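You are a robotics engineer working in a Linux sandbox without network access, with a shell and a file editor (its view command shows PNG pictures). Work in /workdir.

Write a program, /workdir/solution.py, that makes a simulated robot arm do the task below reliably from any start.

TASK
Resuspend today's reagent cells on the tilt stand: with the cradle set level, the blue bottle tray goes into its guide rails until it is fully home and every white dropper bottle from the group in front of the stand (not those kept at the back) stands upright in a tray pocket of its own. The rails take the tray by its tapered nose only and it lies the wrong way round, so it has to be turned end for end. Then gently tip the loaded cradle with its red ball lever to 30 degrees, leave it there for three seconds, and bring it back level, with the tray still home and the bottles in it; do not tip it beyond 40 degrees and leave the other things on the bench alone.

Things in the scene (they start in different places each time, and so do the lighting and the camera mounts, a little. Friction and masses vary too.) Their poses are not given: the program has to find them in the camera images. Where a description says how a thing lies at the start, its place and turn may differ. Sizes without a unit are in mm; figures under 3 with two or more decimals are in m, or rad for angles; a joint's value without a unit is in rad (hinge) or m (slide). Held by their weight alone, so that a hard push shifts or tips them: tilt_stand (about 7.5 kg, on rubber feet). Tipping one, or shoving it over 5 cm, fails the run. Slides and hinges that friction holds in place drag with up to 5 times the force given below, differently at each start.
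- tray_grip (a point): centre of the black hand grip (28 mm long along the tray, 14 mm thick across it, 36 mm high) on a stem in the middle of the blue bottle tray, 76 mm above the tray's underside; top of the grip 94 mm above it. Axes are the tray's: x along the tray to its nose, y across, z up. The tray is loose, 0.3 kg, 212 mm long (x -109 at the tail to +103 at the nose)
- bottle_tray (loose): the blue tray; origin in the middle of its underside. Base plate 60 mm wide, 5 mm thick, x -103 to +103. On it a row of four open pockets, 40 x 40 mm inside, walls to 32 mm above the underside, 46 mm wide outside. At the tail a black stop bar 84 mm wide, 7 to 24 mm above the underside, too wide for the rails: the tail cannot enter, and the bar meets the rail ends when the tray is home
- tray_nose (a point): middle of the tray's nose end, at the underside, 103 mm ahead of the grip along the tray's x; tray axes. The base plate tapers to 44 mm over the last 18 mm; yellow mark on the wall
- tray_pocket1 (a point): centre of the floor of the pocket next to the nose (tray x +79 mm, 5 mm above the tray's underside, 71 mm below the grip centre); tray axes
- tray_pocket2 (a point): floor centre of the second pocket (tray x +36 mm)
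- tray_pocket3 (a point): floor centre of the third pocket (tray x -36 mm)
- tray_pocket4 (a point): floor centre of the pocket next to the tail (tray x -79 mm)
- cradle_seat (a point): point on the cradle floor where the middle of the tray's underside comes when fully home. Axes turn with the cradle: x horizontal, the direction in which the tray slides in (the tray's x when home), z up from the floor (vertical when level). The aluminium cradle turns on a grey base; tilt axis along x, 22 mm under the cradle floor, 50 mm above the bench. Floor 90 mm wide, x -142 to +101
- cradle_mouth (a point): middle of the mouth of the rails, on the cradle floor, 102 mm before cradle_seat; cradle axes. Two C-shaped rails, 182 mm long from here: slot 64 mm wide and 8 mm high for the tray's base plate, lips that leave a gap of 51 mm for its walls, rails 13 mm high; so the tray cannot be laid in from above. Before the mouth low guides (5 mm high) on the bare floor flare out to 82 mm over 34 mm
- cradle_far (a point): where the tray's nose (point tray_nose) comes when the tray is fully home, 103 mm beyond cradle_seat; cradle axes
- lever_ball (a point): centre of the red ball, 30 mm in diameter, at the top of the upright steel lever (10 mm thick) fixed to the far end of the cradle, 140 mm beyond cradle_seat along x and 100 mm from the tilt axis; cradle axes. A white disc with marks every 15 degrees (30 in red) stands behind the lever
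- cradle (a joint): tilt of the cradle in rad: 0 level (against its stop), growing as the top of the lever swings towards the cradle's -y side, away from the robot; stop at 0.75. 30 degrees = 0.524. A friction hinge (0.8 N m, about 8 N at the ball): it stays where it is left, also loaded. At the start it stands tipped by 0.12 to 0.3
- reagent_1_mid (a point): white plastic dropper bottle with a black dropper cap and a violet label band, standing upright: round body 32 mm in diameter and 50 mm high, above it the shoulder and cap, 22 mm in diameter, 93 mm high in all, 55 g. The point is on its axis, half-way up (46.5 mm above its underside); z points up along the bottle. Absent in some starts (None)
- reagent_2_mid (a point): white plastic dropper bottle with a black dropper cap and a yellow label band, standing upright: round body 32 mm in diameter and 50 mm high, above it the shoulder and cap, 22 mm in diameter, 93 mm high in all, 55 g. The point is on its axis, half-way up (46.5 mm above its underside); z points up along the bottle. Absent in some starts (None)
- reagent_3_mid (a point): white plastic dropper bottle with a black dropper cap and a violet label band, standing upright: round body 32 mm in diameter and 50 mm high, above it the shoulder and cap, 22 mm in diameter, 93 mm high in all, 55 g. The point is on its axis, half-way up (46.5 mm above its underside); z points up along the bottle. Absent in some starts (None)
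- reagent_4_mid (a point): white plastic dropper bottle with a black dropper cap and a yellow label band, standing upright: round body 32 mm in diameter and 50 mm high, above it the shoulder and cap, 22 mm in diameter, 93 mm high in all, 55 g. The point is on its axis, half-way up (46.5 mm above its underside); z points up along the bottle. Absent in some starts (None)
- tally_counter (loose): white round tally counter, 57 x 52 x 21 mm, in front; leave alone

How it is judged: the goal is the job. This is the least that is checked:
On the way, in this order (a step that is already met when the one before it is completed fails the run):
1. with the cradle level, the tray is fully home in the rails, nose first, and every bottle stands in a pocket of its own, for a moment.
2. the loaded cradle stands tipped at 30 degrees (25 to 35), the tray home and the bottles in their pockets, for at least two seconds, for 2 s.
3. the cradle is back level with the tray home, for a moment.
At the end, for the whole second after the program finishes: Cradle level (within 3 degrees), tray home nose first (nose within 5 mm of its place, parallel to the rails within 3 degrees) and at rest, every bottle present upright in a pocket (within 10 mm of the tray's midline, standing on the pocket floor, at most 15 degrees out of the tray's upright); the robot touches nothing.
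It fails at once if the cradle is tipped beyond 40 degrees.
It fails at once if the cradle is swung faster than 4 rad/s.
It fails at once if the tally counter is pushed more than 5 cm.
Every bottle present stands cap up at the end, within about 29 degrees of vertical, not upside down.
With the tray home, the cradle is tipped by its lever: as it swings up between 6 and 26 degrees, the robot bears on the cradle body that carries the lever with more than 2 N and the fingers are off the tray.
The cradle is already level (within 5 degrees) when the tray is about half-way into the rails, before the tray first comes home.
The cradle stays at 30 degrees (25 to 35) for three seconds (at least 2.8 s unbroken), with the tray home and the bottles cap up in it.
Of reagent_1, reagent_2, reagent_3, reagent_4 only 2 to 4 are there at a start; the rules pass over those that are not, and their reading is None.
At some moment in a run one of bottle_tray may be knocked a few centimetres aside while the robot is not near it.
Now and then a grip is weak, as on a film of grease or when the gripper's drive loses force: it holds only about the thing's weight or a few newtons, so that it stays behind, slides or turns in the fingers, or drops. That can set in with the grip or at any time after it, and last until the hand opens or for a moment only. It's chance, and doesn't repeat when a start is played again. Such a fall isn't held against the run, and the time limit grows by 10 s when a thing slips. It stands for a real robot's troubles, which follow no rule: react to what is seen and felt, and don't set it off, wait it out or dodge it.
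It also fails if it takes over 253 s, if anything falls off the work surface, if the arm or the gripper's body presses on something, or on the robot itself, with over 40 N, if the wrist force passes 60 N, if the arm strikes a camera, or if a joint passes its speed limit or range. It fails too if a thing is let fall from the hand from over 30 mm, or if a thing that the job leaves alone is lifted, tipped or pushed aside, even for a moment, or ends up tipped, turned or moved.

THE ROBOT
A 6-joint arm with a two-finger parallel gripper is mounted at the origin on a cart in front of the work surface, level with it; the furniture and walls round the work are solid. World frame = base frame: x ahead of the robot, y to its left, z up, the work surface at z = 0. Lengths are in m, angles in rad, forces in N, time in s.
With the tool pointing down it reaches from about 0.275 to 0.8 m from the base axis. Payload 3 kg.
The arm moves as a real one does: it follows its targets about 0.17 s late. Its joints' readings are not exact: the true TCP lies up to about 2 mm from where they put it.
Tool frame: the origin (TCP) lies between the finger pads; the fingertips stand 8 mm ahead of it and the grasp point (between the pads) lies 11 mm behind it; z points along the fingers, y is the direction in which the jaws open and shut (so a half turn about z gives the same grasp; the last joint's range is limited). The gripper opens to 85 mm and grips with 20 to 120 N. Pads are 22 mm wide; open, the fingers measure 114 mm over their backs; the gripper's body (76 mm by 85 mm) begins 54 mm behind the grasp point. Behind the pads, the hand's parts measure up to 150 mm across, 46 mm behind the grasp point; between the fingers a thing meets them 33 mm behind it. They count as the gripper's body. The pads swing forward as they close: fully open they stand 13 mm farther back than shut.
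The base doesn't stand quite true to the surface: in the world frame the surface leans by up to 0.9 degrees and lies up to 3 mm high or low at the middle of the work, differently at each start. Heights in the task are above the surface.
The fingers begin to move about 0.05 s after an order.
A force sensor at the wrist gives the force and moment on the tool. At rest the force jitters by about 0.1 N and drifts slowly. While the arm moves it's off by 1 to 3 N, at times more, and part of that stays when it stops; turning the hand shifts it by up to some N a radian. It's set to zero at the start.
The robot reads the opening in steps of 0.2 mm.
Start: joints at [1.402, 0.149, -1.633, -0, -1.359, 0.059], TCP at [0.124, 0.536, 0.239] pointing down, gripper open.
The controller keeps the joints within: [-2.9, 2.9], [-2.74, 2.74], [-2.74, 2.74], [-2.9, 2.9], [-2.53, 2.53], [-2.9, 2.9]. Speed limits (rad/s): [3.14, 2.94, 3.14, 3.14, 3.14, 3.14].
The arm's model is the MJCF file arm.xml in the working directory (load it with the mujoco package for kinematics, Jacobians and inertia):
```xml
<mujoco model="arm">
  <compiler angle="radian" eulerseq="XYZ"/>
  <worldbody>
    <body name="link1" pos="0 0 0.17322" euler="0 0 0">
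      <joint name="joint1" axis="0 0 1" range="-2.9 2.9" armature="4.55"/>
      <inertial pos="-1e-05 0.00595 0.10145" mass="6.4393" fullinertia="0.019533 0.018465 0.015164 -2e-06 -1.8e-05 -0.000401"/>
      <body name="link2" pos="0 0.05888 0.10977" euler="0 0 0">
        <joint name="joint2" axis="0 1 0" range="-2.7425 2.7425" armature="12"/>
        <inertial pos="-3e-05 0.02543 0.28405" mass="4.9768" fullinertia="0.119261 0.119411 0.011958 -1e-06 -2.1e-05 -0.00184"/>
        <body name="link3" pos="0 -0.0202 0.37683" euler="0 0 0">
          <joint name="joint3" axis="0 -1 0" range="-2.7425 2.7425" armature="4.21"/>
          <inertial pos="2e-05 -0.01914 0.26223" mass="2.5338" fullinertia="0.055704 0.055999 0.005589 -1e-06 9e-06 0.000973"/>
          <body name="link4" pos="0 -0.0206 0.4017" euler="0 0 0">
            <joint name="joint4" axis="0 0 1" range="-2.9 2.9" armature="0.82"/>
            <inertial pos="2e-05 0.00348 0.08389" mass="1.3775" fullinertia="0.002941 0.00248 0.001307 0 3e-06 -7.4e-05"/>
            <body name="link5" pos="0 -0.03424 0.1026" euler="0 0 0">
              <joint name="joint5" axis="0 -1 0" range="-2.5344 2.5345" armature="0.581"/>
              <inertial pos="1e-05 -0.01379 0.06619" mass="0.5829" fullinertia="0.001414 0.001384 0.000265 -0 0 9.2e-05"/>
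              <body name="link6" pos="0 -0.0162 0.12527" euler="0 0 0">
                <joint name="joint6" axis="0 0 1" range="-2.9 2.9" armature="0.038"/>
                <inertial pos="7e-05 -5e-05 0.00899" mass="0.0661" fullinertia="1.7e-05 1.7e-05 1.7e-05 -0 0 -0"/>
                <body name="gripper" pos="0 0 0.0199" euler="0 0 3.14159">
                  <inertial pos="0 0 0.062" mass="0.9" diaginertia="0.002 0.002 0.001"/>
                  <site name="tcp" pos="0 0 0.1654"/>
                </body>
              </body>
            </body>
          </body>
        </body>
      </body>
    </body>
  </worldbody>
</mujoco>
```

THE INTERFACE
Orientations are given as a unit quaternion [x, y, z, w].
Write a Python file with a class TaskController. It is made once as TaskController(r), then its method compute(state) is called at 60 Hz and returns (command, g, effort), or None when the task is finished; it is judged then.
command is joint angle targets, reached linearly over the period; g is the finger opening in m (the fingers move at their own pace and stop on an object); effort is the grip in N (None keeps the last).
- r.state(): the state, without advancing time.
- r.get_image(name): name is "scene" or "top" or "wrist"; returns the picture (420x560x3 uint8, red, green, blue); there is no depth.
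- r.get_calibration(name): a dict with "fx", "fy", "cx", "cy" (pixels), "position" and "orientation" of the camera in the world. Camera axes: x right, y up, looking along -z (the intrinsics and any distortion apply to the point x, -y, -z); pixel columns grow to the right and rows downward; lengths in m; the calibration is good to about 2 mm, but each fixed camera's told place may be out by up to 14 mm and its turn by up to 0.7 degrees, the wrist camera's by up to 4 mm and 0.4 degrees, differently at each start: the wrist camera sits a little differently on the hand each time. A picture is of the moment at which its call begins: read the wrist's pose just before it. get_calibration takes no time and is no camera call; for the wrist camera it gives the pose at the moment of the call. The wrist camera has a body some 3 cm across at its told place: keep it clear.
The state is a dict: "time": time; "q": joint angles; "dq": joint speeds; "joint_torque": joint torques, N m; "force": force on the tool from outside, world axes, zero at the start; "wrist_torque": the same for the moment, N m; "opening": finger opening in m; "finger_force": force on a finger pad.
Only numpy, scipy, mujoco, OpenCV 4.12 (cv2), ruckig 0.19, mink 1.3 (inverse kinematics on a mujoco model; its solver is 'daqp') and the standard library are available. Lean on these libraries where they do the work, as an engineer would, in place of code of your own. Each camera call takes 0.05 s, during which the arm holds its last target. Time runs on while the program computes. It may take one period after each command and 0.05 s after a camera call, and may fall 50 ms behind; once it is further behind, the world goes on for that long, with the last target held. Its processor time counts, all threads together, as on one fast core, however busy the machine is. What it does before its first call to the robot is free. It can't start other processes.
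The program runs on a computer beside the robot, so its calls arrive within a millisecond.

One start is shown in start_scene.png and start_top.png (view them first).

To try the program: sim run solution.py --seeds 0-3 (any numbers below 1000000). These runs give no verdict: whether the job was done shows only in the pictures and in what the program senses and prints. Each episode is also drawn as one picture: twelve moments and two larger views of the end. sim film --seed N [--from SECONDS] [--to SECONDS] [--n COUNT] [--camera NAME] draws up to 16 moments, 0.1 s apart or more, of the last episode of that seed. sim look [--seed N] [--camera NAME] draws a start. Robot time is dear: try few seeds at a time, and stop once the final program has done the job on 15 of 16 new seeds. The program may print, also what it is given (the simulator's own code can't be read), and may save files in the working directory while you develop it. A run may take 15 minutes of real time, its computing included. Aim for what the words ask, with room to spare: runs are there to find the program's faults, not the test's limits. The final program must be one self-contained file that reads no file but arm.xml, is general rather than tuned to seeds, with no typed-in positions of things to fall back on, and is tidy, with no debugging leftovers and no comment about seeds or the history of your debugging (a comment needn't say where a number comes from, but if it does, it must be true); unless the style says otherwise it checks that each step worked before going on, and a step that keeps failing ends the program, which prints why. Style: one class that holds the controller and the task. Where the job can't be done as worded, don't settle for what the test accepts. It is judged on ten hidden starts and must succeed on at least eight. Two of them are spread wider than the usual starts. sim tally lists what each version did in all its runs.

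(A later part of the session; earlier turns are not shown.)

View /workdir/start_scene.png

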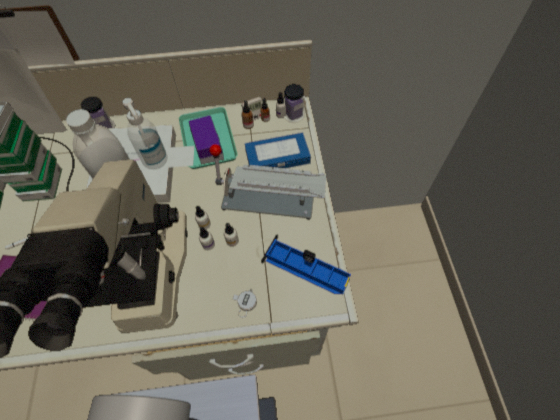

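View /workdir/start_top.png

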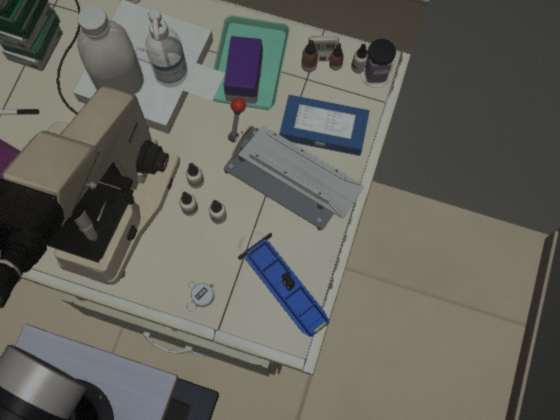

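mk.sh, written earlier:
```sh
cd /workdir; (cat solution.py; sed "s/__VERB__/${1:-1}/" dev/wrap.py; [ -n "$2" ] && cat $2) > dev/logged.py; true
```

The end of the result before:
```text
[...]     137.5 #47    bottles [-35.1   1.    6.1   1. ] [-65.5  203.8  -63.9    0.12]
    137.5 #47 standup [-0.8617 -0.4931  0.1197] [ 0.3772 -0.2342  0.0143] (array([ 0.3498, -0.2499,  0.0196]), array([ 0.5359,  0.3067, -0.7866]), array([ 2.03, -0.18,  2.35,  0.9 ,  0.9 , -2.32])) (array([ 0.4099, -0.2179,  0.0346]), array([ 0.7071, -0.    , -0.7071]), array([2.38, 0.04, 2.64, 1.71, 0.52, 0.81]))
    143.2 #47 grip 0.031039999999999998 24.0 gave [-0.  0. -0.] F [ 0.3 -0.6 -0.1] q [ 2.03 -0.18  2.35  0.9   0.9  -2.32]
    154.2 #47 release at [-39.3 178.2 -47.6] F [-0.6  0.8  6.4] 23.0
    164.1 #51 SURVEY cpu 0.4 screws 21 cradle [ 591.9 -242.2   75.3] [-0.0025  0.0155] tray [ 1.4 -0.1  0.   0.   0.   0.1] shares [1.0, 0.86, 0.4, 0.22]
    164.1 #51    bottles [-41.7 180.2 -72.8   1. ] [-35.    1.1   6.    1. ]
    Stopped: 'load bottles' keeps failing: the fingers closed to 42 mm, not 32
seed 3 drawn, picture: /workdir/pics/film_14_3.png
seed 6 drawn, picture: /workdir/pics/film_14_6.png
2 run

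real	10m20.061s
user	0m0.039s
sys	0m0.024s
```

```bash
cd /workdir; PYTHONPATH=dev python - <<'E'
from ed import Ed
e=Ed()
e('''                tries[name] += 1
                if tries[name] > MAX_TRIES:
                    why = trouble.get(name, "the survey shows it undone")''','''                stage = (name, len(self._free_pockets()))
                tries[stage] += 1
                if tries[stage] > MAX_TRIES:
                    why = trouble.get(stage, "the survey shows it undone")''')
e("trouble[name] = error","trouble[stage] = error")
e('''        bottle = inv(self.tray) @ bottle
''','''        if self.tray is None:
            return None
        bottle = inv(self.tray) @ bottle
''')
e.between("    def _fit_bottle(self","    def _bottle_in_hand",'''    def _fit_bottle(self, views, cap):
        """A bottle with its cap at the given point: upright, else lying flat, else askew."""
        origin = self.level @ pose(apply(inv(self.level), cap))
        to_base = pose((0, 0, -CAP_HEIGHT))
        upright = self._fit(views, CAP_SHAPE, origin @ to_base, range(3), reach=5)
        if upright[1] > 0.8:
            return upright
        start = max((origin @ pose(axes="ZY", angles=(yaw, np.pi / 2)) @ to_base
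                     for yaw in np.radians(range(0, 360, 30))),
                    key=lambda guess: self._share(views, CAP_SHAPE, guess))
        flat = self._fit(views, CAP_SHAPE, start, range(4), reach=5)
        plain = max(upright, flat, key=lambda fit: fit[1])
        askew = self._fit(views, CAP_SHAPE, plain[0], range(5), reach=5)
        return askew if askew[1] > plain[1] + 0.15 else plain

''')
e('''        if best_share < 0.5:
''','''        if best_share > 0.7:
            return best
        if best_share < 0.5:
''')
e("push(0.006, 0.008, 9.0)","push(0.010, 0.008, 9.0)")
e("(0, 1, 5), tolerance=0.004","(0, 1, 5), tolerance=0.005")
e("self._raised(self.hand, 0.002)","self._raised(self.hand, 0.005)")
e.save()
E
cat > dev/t4.py <<'E'
from off import *
ims=[]
for run,k in ((90856,44),(102335,35),(102335,43),(102335,47)):
    vs=[V(run,i) for i in range(k-3,k+1)];B=c._find_bottles(vs)
    print([(six(inv(c.level)@b)[:3],b[:3,2].round(2),round(c._share(vs,CAP_SHAPE,b),2)) for b in B])
    if k==43: ims+=[draw(v,[(CAP_SHAPE,b) for b in B],1.6) for v in (vs[0],vs[3])]
for run in (90856,102335):
    V(run,14);T=c.tray
    ims+=[draw(V(run,i),[(TRAY_SHAPE,T)],1.6) for i in (13,14)]
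    V(run,25);trace(run,41,49,30)
mos(ims,2)
E
python dev/t4.py
```

View /workdir/dev/a.png

```text
[(array([37.1,  0.1,  5.5]), array([-0.03, -0.01,  1.  ]), np.float64(0.99)), (array([79.1,  1. ,  5. ]), array([-0.01, -0.01,  1.  ]), np.float64(0.97)), (array([ 80.9, 122.6, -54.4]), array([-0.83, -0.56, -0.01]), np.float64(0.96)), (array([-23.7, 167.3, -55.6]), array([-0.34, -0.94, -0.01]), np.float64(0.91))]
[(array([  5.9, 167.7, -55.7]), array([-0.62, -0.78,  0.01]), np.float64(0.93)), (array([-35.1,   1.1,   6.3]), array([ 0.01, -0.  ,  1.  ]), np.float64(0.88))]
[(array([-35. ,   1.1,   6.1]), array([ 0.02, -0.  ,  1.  ]), np.float64(0.88)), (array([-66.9, 202.5, -56.5]), array([-0.88, -0.47,  0.01]), np.float64(0.83))]
[(array([-35. ,   1.1,   6.2]), array([ 0.02, -0.  ,  1.  ]), np.float64(0.88)), (array([-66.7, 202.7, -56.6]), array([-0.88, -0.48,  0.01]), np.float64(0.83))]

41.01 [-225.4   -0.8   91.8] [-224.9   -0.5   75.2] [ 0.   0.4 -3.5] 13.4 59.1
41.51 [-225.2   -0.6   70.7] [-224.9   -0.4   70.2] [-0.2 -0.2 -3.9] 13.4 59.1
42.01 [-216.1    0.6   63.5] [-211.4   -0.4   66.4] [-0.8  0.4 -3.6] 13.4 59.2
42.51 [-206.4   -0.3   65. ] [-203.3   -0.4   65.2] [-0.5 -0.3 -4.2] 13.4 59.1
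43.01 [-197.7   -0.3   65.2] [-194.3   -0.4   65.2] [-0.5  0.2 -4.4] 13.4 59.1
43.51 [-189.5   -0.3   65.2] [-187.2   -0.4   65.2] [-0.4 -0.2 -3.8] 13.4 59.1
44.01 [-171.4   -0.3   65.2] [-162.5   -0.4   65.2] [-0.4  0.  -3.9] 13.4 59.1
44.51 [-146.5   -0.3   65.2] [-137.5   -0.4   65.2] [-0.2 -0.  -3.9] 13.4 59.1
45.01 [-121.1   -0.5   65.3] [-112.5   -0.4   65.2] [-0.4  0.1 -3.7] 13.4 59.1
45.51 [-96.1  -0.5  65.3] [-87.5  -0.4  65.2] [ 0.1  0.3 -3.8] 13.4 59.1
46.01 [-71.1  -0.5  65.3] [-62.5  -0.4  65.2] [-0.5 -0.1 -3.7] 13.4 59.1
46.51 [-46.1  -0.5  65.3] [-37.5  -0.4  65.2] [-0.7  0.1 -4.2] 13.4 59.1
47.01 [-21.1  -0.5  65.3] [-12.5  -0.4  65.2] [-0.2  0.1 -3.8] 13.4 59.1
47.51 [-7.2 -0.5 65.3] [-6.  -0.4 65.2] [-0.5  0.  -3.9] 13.4 59.1
48.01 [-3.2 -0.4 65.3] [-2.  -0.4 65.2] [-0.2 -0.1 -4.2] 13.4 59.1
48.51 [ 0.5 -0.4 65.2] [ 2.  -0.4 65.2] [-0.1  0.1 -3.9] 13.4 59.1

41.02 [-224.     1.    67.6] [-216.7   -0.2   67.9] [ 0.1 -0.7 -2.9] 13.4 59.2
41.52 [-208.5    0.2   64.7] [-206.6   -0.1   65.2] [-0.2  0.1 -3.4] 13.4 59.3
42.02 [-200.9   -0.1   65.1] [-197.6   -0.1   65.2] [-0.4 -0.  -3.3] 13.4 59.3
42.52 [-192.    -0.1   65.2] [-189.1   -0.1   65.2] [-0.1 -0.3 -3.3] 13.4 59.3
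43.02 [-180.7    0.1   65. ] [-171.6   -0.1   65.2] [ 0.1 -0.6 -2.9] 13.4 59.2
43.52 [-155.8    0.    65.1] [-146.6   -0.1   65.2] [-0.3 -0.5 -3.4] 13.4 59.2
44.02 [-130.5   -0.1   65.2] [-121.6   -0.1   65.2] [-0.8 -0.5 -2.8] 13.4 59.2
44.52 [-105.2   -0.2   65.2] [-96.6  -0.1  65.2] [-0.2 -0.  -3.1] 13.4 59.2
45.02 [-80.4  -0.1  65.2] [-71.6  -0.1  65.2] [-0.1 -0.4 -3. ] 13.4 59.2
45.52 [-55.6  -0.1  65.2] [-46.6  -0.1  65.2] [-0.1 -0.2 -2.9] 13.4 59.2
46.02 [-30.4  -0.1  65.2] [-21.6  -0.1  65.2] [-0.  -0.3 -2.5] 13.4 59.2
46.52 [-8.8 -0.1 65.2] [-7.4 -0.1 65.2] [-0.  -0.2 -3.3] 13.4 59.2
47.02 [-4.6 -0.1 65.2] [-3.4 -0.1 65.2] [-0.6 -0.5 -3.3] 13.4 59.2
47.52 [-0.6 -0.1 65.2] [ 0.6 -0.1 65.2] [-0.2 -0.2 -3. ] 13.4 59.2
48.02 [ 3.1 -0.1 65.2] [ 4.6 -0.1 65.2] [-3.1 -0.9 -4.2] 13.4 59.0
48.52 [ 6.5 -0.2 65.2] [ 6.  -0.1 65.2] [0.3 0.1 0.2] 32.0 0.0
```

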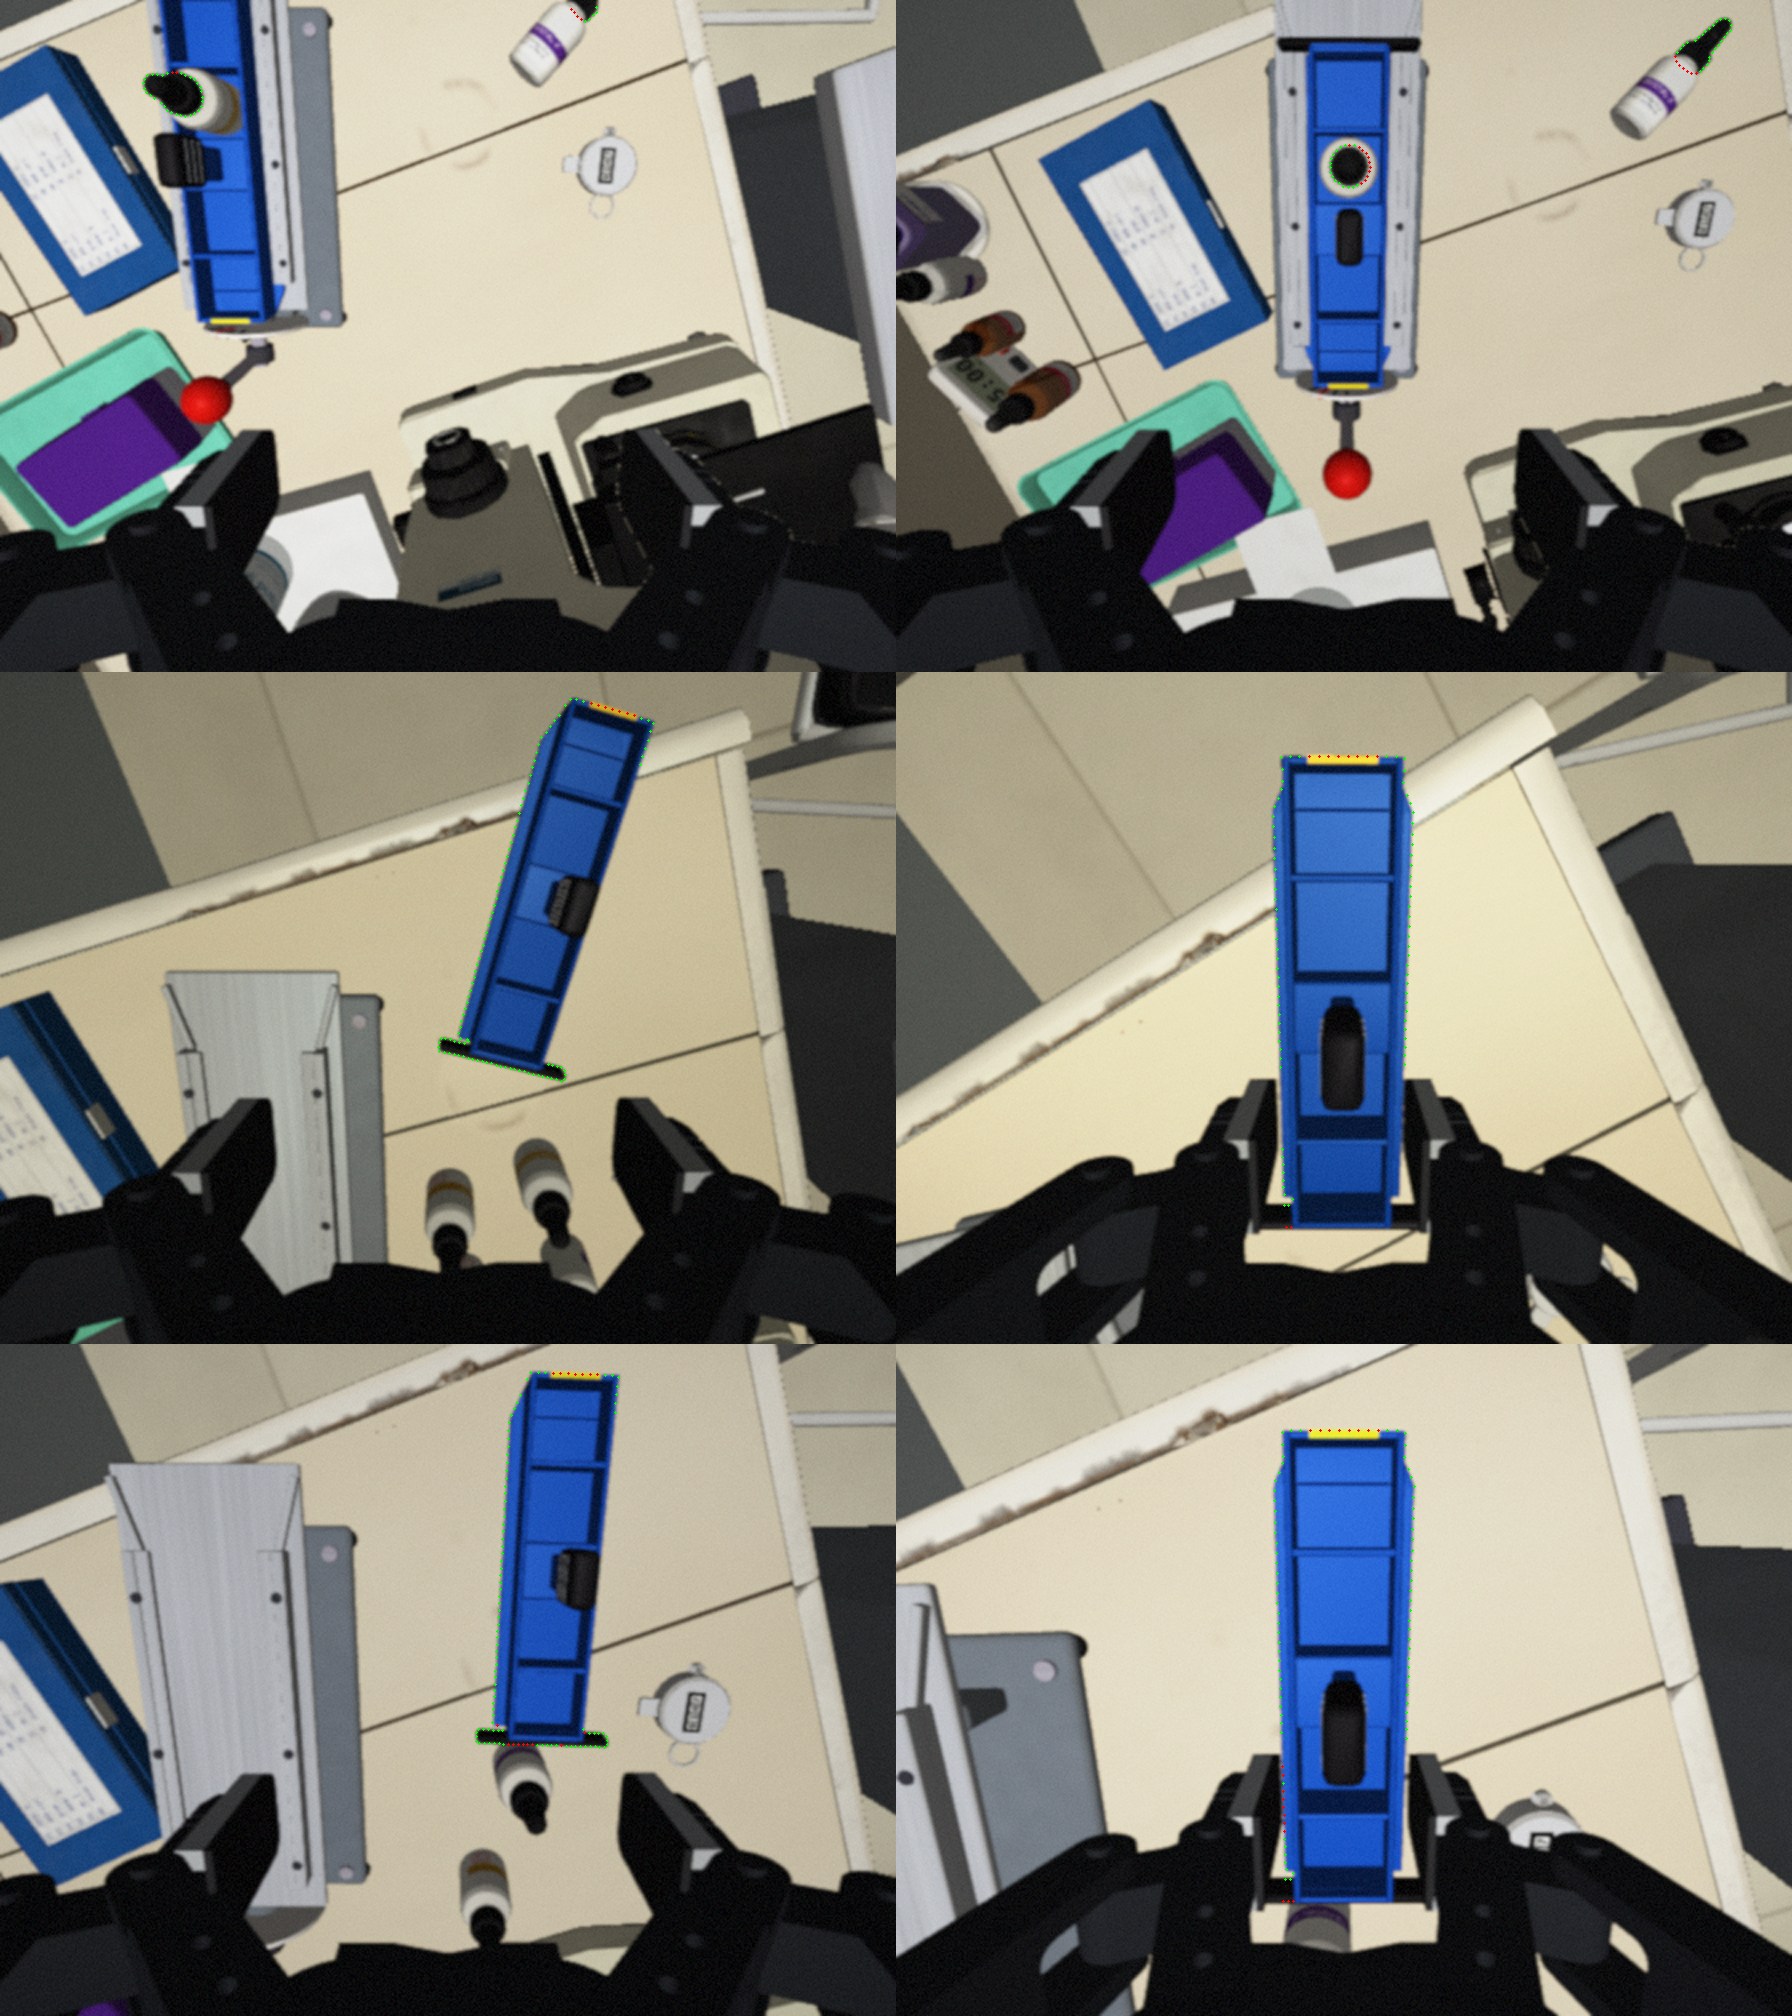

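```bash
cd /workdir; cat > dev/inject.py <<'E'

_B2=TaskController
class TaskController(_B2):
    done=set()
    def _command(s,h):
        super()._command(h)
        if not s.held or s.refuge is None: return
        l=inv(s.level)@h; odd=int(s.dir.split('/')[-1])>105000
        for k,c in (('turn',s.held==GRIP_WIDTH and abs(l[0,0])<.2),('entry',s.held==GRIP_WIDTH and abs(l[1,3])<.003 and l[0,3]>-.2),('lift',s.held==CAP_WIDTH and h[2,3]>.13),('rim',s.held==CAP_WIDTH and abs(l[1,3])<.004 and l[2,3]<.095)):
            if c and k not in s.done: s.done.add(k); raise RuntimeError('TEST '+k)
E
sh dev/mk.sh 1 dev/inject.py; time sim run dev/logged.py --seeds 4,5 | grep -v -e inhand -e ' mark ' -e 'survey start' -e swing -e 'fit cap'
```

```text
seed 4: stopped at 253.01 s: out of time (253.01 s, 3.46 s of it while the program computed)
  peaks (forces smoothed over 0.04 s; joint_speed as a share of its limit): {'wrist_N': 21.39, 'joint_speed': 0.52}
  printed:
    /workdir/dev/runs/119152
    16.1 #7 stand [ 579.4 -251.2   75.4   11.5    9.3   76.2] tilt 0.24 mount [-0.6  2.1 -5.3 -0.1  0.   0.1] ball [ 0.6209 -0.1186  0.148 ] [ 0.6299 -0.1191  0.1508]
    23.0 #7 release at [145.2  -0.3  69.8] F [12.4 -4.3 -6.3] 5.6
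    29.6 #11 SURVEY cpu 0.4 screws 25 cradle [ 574.6 -249.9   76.1] [-0.0027  0.0208] tray [-136.5  145.2  -78.6   -0.6    0.3  173. ] shares [1.0, 1.0, 1.0, 0.93, 0.9, 0.6]
    29.6 #11    bottles [112.5 178.8 -73.8   1. ] [ 47.7 178.5 -73.7   1. ] [ 15.1 106.  -72.7   1. ] [165.3 133.6 -72.5   1. ]
    32.4 #13 fit tray [ 0.7  0.6  2.5  0.5 -0.7  0. ] 0.91
    32.4 #13 fit tray [ 0.1 -0.1  0.1  0.   0.   0. ] 0.88
    33.6 #14 fit tray [-2.3  0.4  0.   0.  -0.  -0. ] 0.87
    35.3 #14 grip 0.013386 61.0 gave [ 0.   0.  -0.5] F [-2.1 -0.6 11.7] q [ 2.37 -0.29  1.83 -0.02  1.04 -1.98]
    37.6 s, insert tray: TEST turn
    43.2 #16 felt, short of goal [0.1 0.  6. ]
    43.2 #16 release at [-137.3  144.7  -10.6] F [-2.7  1.  14.2] 61.1
    50.3 #20 SURVEY cpu 0.5 screws 23 cradle [ 574.6 -250.    76.2] [-0.0027  0.0184] tray [-136.2  146.   -78.5   -0.1   -0.1  173. ] shares [1.0, 1.0, 0.99, 0.97, 0.97]
    50.3 #20    bottles [112.6 178.8 -73.3   1. ] [ 47.9 178.5 -73.4   1. ] [ 15.3 106.1 -72.6   1. ] [165.1 133.7 -71.6   1. ]
    53.1 #22 fit tray [ 0.8  0.7  2.7  0.6 -0.4  0. ] 0.9
    53.1 #22 fit tray [ 0.1 -0.1  0.  -0.   0.   0. ] 0.89
    54.4 #23 fit tray [-2.3  0.4 -0.  -0.   0.   0. ] 0.87
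    56.0 #23 grip 0.013386 61.4 gave [-0.   0.  -0.5] F [ 0.3  2.4 11.2] q [ 2.37 -0.29  1.83 -0.01  1.03 -1.98]
    62.9 s, insert tray: TEST entry
    68.6 #27 felt, short of goal [-0.1 -0.1  6.3]
    68.6 #27 release at [-137.3  145.5  -10.2] F [-2.   2.2 13.4] 61.3
    77.2 #31 SURVEY cpu 0.4 screws 23 cradle [ 574.7 -250.    76.3] [-0.0027  0.0172] tray [-138.   147.1  -78.    -0.3    0.4   -7. ] shares [1.0, 1.0, 0.99, 0.97, 0.97]
    77.2 #31    bottles [112.6 178.8 -73.2   1. ] [ 47.8 178.5 -73.2   1. ] [ 15.2 106.1 -72.5   1. ] [165.1 133.7 -71.6   1. ]
    80.0 #33 fit tray [ 0.5 -0.7  2.3 -0.2 -0.1  0. ] 0.92
    80.0 #33 fit tray [-0.   0.   0.1  0.  -0.   0. ] 0.93
    83.1 #34 fit tray [-0.6 -0.5  0.  -0.  -0.   0.1] 0.72
    84.7 #34 grip 0.013386 60.7 gave [-0.  -0.  -0.3] F [-1.4  0.3  8.1] q [ 2.37 -0.29  1.84 -0.01  1.03  1.16]
    95.8 #38 release at [ 1.6 -0.1 65.3] F [-2.3 -9.  -1.6] 58.9
    103.8 #42 SURVEY cpu 0.2 screws 21 cradle [ 574.7 -250.    76.3] [-0.0027  0.0135] tray [ 1.1  0.1  0.   0.  -0.   0.1] shares [1.0, 1.0, 0.97, 0.97, 0.97, 0.44, 0.23]
    103.8 #42    bottles [112.6 179.  -72.7   1. ] [ 47.7 178.7 -72.5   1. ] [ 15.1 106.2 -72.1   1. ] [165.1 134.  -71.2   1. ]
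    107.7 #43 grip 0.021534 22.3 gave [ 0.  0. -0.] F [0.1 0.  3.6] q [ 2.84 -0.06  2.1  -0.    1.   -1.64]
    108.2 s, load bottles: TEST lift
    111.9 #44 felt, short of goal [ 0.1 -0.   6.2]
    111.9 #44 release at [111.7 178.6  -8.5] F [-2.1  0.3 17.5] 23.5
    118.5 #48 SURVEY cpu 0.2 screws 21 cradle [ 574.7 -250.    76.4] [-0.0027  0.015 ] tray [ 1.1  0.1 -0.   0.   0.   0.1] shares [1.0, 1.0, 0.99, 0.95, 0.95]
    118.5 #48    bottles [ 47.7 178.6 -73.    1. ] [111.7 179.3 -73.1   1. ] [ 15.1 106.1 -72.3   1. ] [165.3 133.9 -71.7   1. ]
    123.1 #49 grip 0.021534 22.3 gave [ 0.  0. -0.] F [ 0.4 -0.1  3.2] q [ 2.84 -0.06  2.1  -0.    1.   -1.64]
    127.5 s, load bottles: TEST rim
    133.3 #52 felt, short of goal [ 0.  -0.1  6.2]
    133.3 #52 release at [110.8 178.9  -8.9] F [-1.6  0.2 17.6] 23.4
    139.9 #56 SURVEY cpu 0.2 screws 22 cradle [ 574.7 -250.    76.4] [-0.0026  0.0144] tray [ 1.   0.1  0.  -0.   0.   0.1] shares [1.0, 1.0, 0.97, 0.95, 0.95]
    139.9 #56    bottles [ 47.6 178.6 -72.8   1. ] [110.9 179.8 -73.    1. ] [ 15.1 106.2 -72.5   1. ] [165.1 134.  -71.7   1. ]
    144.4 #57 grip 0.021534 22.3 gave [-0.  -0.  -0.1] F [0.6 1.3 5.1] q [ 2.84 -0.05  2.1  -0.    1.   -1.64]
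    150.7 #60 felt, short of goal [-0.2 -0.2  6.8]
    150.7 #60 release at [79.8  0.3 69.8] F [-0.8 -0.1  6.9] 22.4
    156.0 #62 grip 0.021534 23.1 gave [ 0.   0.  -0.1] F [0.8 1.3 5. ] q [ 2.7  -0.07  2.09 -0.01  1.   -1.43]
    162.4 #65 felt, short of goal [-0.1  0.1  7. ]
    162.4 #65 release at [37.1  0.2 70. ] F [-1.   1.4  7. ] 23.3
    167.6 #67 grip 0.021534 22.2 gave [ 0.  0. -0.] F [ 0.4 -0.1  3.4] q [ 2.67 -0.26  1.87 -0.01  1.03 -0.76]
    174.2 #70 felt, short of goal [-0.   0.2  6.9]
    174.2 #70 release at [-34.8   0.   69.8] F [-0.6  1.2  7.1] 22.3
    179.9 #72 grip 0.021534 23.3 gave [ 0.  0. -0.] F [0.5 0.7 3.4] q [ 2.86 -0.22  1.94  0.18  1.07 -2.07]
    186.5 #75 felt, short of goal [-0.1  0.   8.2]
    186.5 #75 release at [-76.6  -0.1  71.3] F [-1.7 -1.4 10.1] 23.9
    193.4 #80 SURVEY cpu 0.4 screws 22 cradle [ 574.7 -250.    76.5] [-0.0026  0.0152] tray [ 1.   0.1  0.  -0.  -0.  -0. ] shares [1.0, 0.97, 0.97, 0.88, 0.32, 0.25, 0.23]
    193.4 #80    bottles [-77.    1.1   5.2   1. ] [79.2  1.2  4.9  1. ] [37.2  1.   5.   1. ] [-34.7   1.5   5.9   1. ]
    198.8 #81 tilt seen 28.6
    201.9 #82 tilt seen 28.7
    206.9 #82 release at [144.1   1.1  69.4] F [14.6 -3.6 -7.9] 6.1
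    213.6 #86 SURVEY cpu 0.4 screws 19 cradle [ 574.6 -250.    76.5] [-0.0025  0.0151] tray [-113.6   -0.2    0.    -0.     0.    -0.2] shares [1.0, 0.99, 0.97, 0.97, 0.89, 0.41, 0.31, 0.29, 0.22, 0.19]
    213.6 #86    bottles [-76.9  -5.3   5.    1. ] [37.3 -5.5  5.3  1. ] [79.3 -5.7  4.6  1. ] [-34.6  -4.9   5.7   1. ]
    216.5 #87 fit tray [ 3.6 -0.8  0.   0.  -0.   0.1] 0.41
    218.8 s, insert tray: the fingers closed to 0 mm, not 14
    226.8 #91 SURVEY cpu 0.6 screws 20 cradle [ 574.7 -250.    76.5] [-0.0025  0.015 ] tray [ 1.2 -0.5 -0.  -0.  -0.  -0.1] shares [1.0, 0.99, 0.99, 0.97, 0.9, 0.44, 0.31, 0.24, 0.23, 0.2]
    226.8 #91    bottles [-76.9  -5.3   5.    1. ] [37.4 -5.5  5.1  1. ] [79.3 -5.6  4.7  1. ] [-34.6  -4.9   5.6   1. ]
    232.3 #92 tilt seen 28.7
    235.4 #93 tilt seen 28.7
    242.0 #93 release at [144.6   5.4  68.4] F [15.9 -3.8 -5.6] 6.7
    248.8 #97 SURVEY cpu 0.6 screws 19 cradle [ 572.6 -249.4   76.5] [-0.0026  0.0141] tray [-113.6   -0.4    0.     0.    -0.     0. ] shares [1.0, 0.99, 0.97, 0.96, 0.9, 0.43, 0.32, 0.28, 0.22, 0.19]
    248.8 #97    bottles [-76.9  -5.3   5.    1. ] [37.3 -5.5  4.9  1. ] [79.3 -5.7  4.8  1. ] [-34.6  -5.    5.7   1. ]
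    251.7 #98 fit tray [ 3.4 -0.7  0.  -0.   0.   0. ] 0.42
seed 5: stopped at 253.01 s: out of time (253.01 s, 4.67 s of it while the program computed)
  peaks (forces smoothed over 0.04 s; joint_speed as a share of its limit): {'wrist_N': 20.12, 'joint_speed': 0.57}
  printed:
    /workdir/dev/runs/83572
    16.0 #7 stand [ 565.3 -249.1   72.4   11.3    7.8   76.6] tilt 0.221 mount [-1.6  3.6 -3.4 -0.1 -0.  -0.3] ball [ 0.6159 -0.1229  0.148 ] [ 0.6135 -0.1177  0.1505]
    26.2 s, level cradle: the cradle's stop was not felt
    26.2 #7 release at [145.8  10.3  67.8] F [15.7 -2.4 -2.6] 7.6
    33.2 #11 SURVEY cpu 0.8 screws 25 cradle [ 555.8 -246.8   72.9] [0.0137 0.0117] tray [-138.7  101.9  -76.8    0.1    4.  -174.7] shares [1.0, 1.0, 0.98, 0.97, 0.53, 0.41, 0.19]
    33.2 #11    bottles [ 84.9  99.4 -71.    1. ] [ 18.8 104.9 -71.1   1. ] [162.  162.7 -70.2   1. ] [ 57.3 155.9 -71.2   1. ]
    40.4 s, level cradle: the cradle's stop was not felt
    40.4 #11 release at [141.8   9.2  70.7] F [17.3 -0.6 -2.1] 7.8
    47.4 #15 SURVEY cpu 0.7 screws 25 cradle [ 551.4 -246.8   72.9] [0.0131 0.0105] tray [-133.8  103.   -77.1   -0.7   -0.7 -177. ] shares [1.0, 0.97, 0.96, 0.95, 0.51, 0.36, 0.22]
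    47.4 #15    bottles [ 89.5  91.6 -71.1   1. ] [ 23.5  99.8 -70.9   1. ] [168.9 152.  -70.    1. ] [ 63.9 149.2 -70.8   1. ]
    51.9 #15 release at [141.5   1.1  72.7] F [13.   1.2 -5.3] 5.1
    58.8 #19 SURVEY cpu 0.7 screws 25 cradle [ 551.2 -246.8   73. ] [0.0131 0.0118] tray [-133.3  102.9  -77.7    0.1    0.2 -177.1] shares [1.0, 0.99, 0.99, 0.95, 0.38]
    58.8 #19    bottles [ 89.6  91.5 -72.1   1. ] [ 64.2 149.  -72.8   1. ] [ 23.7  99.7 -72.2   1. ] [169.5 151.6 -72.8   1. ]
    61.5 #21 fit tray [-0.2  0.6  0.6  0.8 -1.4 -0. ] 0.92
    61.5 #21 fit tray [ 1.1 -0.2  1.7  0.  -0.   0.1] 0.9
    62.7 #22 fit tray [-2.   0.4 -0.   0.   0.  -0.1] 0.76
    64.4 #22 grip 0.013386 60.4 gave [-0.  -0.  -0.1] F [-1.2 -0.3  6. ] q [ 2.38 -0.37  1.74  0.    1.04 -2.25]
    66.8 s, insert tray: TEST turn
    72.5 #24 felt, short of goal [-0.  -0.1  6.2]
    72.5 #24 release at [-134.3  102.5  -10.1] F [-2.6  0.3 13.7] 61.1
    79.6 #28 SURVEY cpu 0.3 screws 25 cradle [ 551.1 -246.8   73. ] [0.0132 0.0134] tray [-133.1  103.4  -77.8   -0.4   -0.9 -177. ] shares [1.0, 0.98, 0.95, 0.95, 0.56]
    79.6 #28    bottles [ 89.7  91.3 -72.3   1. ] [169.7 151.5 -73.2   1. ] [ 64.3 148.9 -73.    1. ] [ 23.8  99.5 -72.3   1. ]
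    82.3 #30 fit tray [ 1.1  0.4  2.7 -0.1 -0.2  0. ] 0.91
    82.3 #30 fit tray [ 0.1 -0.1 -0.1 -0.  -0.   0. ] 0.89
    83.5 #31 fit tray [-2.4  0.5  0.   0.  -0.   0. ] 0.73
    85.1 #31 grip 0.013386 61.1 gave [-0.   0.  -0.3] F [-1.  -0.2  9.2] q [ 2.38 -0.37  1.74  0.    1.05 -2.25]
    91.9 s, insert tray: TEST entry
    97.4 #35 felt, short of goal [0.1 0.  6.2]
    97.4 #35 release at [-134.2  103.    -9.7] F [-3.   0.9 13.4] 61.4
    106.0 #39 SURVEY cpu 0.4 screws 25 cradle [ 551.1 -246.8   73.1] [0.0132 0.0126] tray [-134.8  104.2  -77.7   -0.2    0.9    3. ] shares [1.0, 0.97, 0.97, 0.96, 0.35]
    106.0 #39    bottles [ 89.7  91.3 -72.4   1. ] [ 23.7  99.6 -72.2   1. ] [169.5 151.4 -72.7   1. ] [ 64.3 148.8 -72.9   1. ]
    108.7 #41 fit tray [ 0.5 -0.5  1.8 -0.5 -0.9  0.1] 0.93
    108.7 #41 fit tray [-0.   0.2 -0.1 -0.   0.  -0. ] 0.91
    111.7 #42 fit tray [-2.4 -0.6  0.  -0.   0.   0.1] 0.9
    113.3 #42 grip 0.013386 60.3 gave [ 0.   0.  -0.2] F [-1.6  0.6  6.8] q [ 2.38 -0.37  1.74  0.    1.04  0.89]
    123.9 #46 release at [ 1.4 -0.1 65.2] F [-1.3 -9.  -3.4] 58.6
    131.9 #50 SURVEY cpu 0.2 screws 22 cradle [ 551.2 -246.9   73.2] [0.0132 0.0083] tray [ 1.1  0.1  0.  -0.   0.   0.1] shares [1.0, 0.97, 0.96, 0.96, 0.36, 0.36]
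    131.9 #50    bottles [ 89.8  91.5 -72.1   1. ] [169.7 151.7 -72.5   1. ] [ 64.3 149.  -72.5   1. ] [ 23.8  99.7 -72.    1. ]
    136.1 #51 grip 0.021534 22.1 gave [-0.   0.  -0.1] F [ 0.5 -0.7  5.5] q [ 2.69 -0.07  2.09  0.01  0.99 -0.5 ]
    136.7 s, load bottles: TEST lift
    140.4 #52 felt, short of goal [ 0.  -0.   6.2]
    140.4 #52 release at [ 64.  148.8  -8.2] F [-1.8  0.7 16.6] 23.0
    147.9 #56 SURVEY cpu 0.5 screws 23 cradle [ 551.2 -246.8   73.3] [0.0132 0.0093] tray [ 1.   0.1  0.  -0.   0.   0.1] shares [1.0, 0.99, 0.95, 0.95, 0.4, 0.35]
    147.9 #56    bottles [ 89.7  91.5 -72.3   1. ] [ 23.8  99.8 -72.6   1. ] [ 64.4 149.2 -72.7   1. ] [169.7 151.6 -72.9   1. ]
    152.1 #57 grip 0.021534 22.1 gave [-0.   0.  -0.1] F [ 0.3 -0.4  5.6] q [ 2.69 -0.07  2.09  0.01  0.99 -0.5 ]
    157.1 s, load bottles: TEST rim
    162.8 #60 felt, short of goal [0.  0.  6.2]
    162.8 #60 release at [ 64.2 149.   -8.5] F [-2.   1.  16.4] 23.0
    170.2 #64 SURVEY cpu 0.3 screws 23 cradle [ 551.2 -246.8   73.3] [0.0133 0.0079] tray [ 1.   0.1  0.  -0.   0.   0.1] shares [1.0, 0.97, 0.97, 0.96, 0.41, 0.4]
    170.2 #64    bottles [ 89.7  91.5 -72.3   1. ] [ 23.8  99.8 -72.3   1. ] [169.4 151.7 -72.    1. ] [ 64.4 149.4 -72.4   1. ]
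    174.4 #65 grip 0.021534 22.1 gave [ 0.   0.  -0.1] F [ 0.3 -0.6  4.1] q [ 2.69 -0.07  2.09  0.01  0.99 -0.5 ]
    181.2 #68 felt, short of goal [-0.2 -0.2  7.1]
    181.2 #68 release at [79.8  0.3 70.1] F [-0.9  1.1  8. ] 22.4
    186.5 #70 grip 0.021534 22.9 gave [-0.  -0.  -0.1] F [-0.1  0.   5. ] q [ 2.64 -0.22  1.93  0.01  1.01 -0.89]
    193.3 #73 felt, short of goal [-0.1  0.   6.8]
    193.3 #73 release at [37.1  0.2 69.8] F [-1.5  1.   7.1] 23.0
    198.8 #75 grip 0.021534 22.9 gave [ 0.   0.  -0.1] F [ 0.1 -0.3  4.7] q [ 2.77 -0.2   1.95  0.01  1.   -0.41]
    205.7 #78 felt, short of goal [-0.2 -0.1  6.9]
    205.7 #78 release at [-35.1   0.2  69.9] F [-1.1  0.6  7.3] 23.0
    211.4 #80 grip 0.021534 22.4 gave [0. 0. 0.] F [0.2 0.6 2.8] q [ 2.8  -0.05  2.15  0.22  1.   -1.89]
    218.1 #83 felt, short of goal [-0.1  0.   7.6]
    218.1 #83 release at [-76.7   0.1  70.7] F [-0.7 -0.1 10.3] 23.1
    225.2 #88 SURVEY cpu 0.6 screws 21 cradle [ 551.3 -246.9   73.4] [0.0133 0.007 ] tray [ 1.1  0.1  0.  -0.   0.   0. ] shares [1.0, 0.98, 0.93, 0.89, 0.4, 0.24, 0.24]
    225.2 #88    bottles [80.4  1.1  4.9  1. ] [-76.9   1.2   5.2   1. ] [37.7  1.2  5.2  1. ] [-34.8   1.7   5.8   1. ]
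    230.6 #89 tilt seen 28.7
    233.8 #90 tilt seen 28.7
    241.2 s, tip cradle: the cradle's stop was not felt
    241.2 #90 release at [144.6   8.1  68.9] F [18.2 -0.9 -2.7] 8.2
    248.0 #94 SURVEY cpu 0.6 screws 19 cradle [ 547.8 -246.5   73.3] [0.0128 0.0047] tray [-113.8   -0.5    0.    -0.     0.     0.1] shares [0.99, 0.99, 0.99, 0.97, 0.96, 0.9, 0.4, 0.29, 0.29, 0.28, 0.21]
    248.0 #94    bottles [-77.   -5.6   5.    1. ] [80.3 -5.8  4.9  1. ] [37.7 -5.7  5.   1. ] [-34.9  -5.1   5.8   1. ]
    250.9 #95 fit tray [ 8.2 -0.9  0.  -0.  -0.   0.1] 0.45
    250.9 s, insert tray: the tray is not where it was
seed 4 drawn, picture: /workdir/pics/film_16_4.png
seed 5 drawn, picture: /workdir/pics/film_16_5.png
2 run

real	14m34.992s
user	0m0.061s
sys	0m0.036s
```

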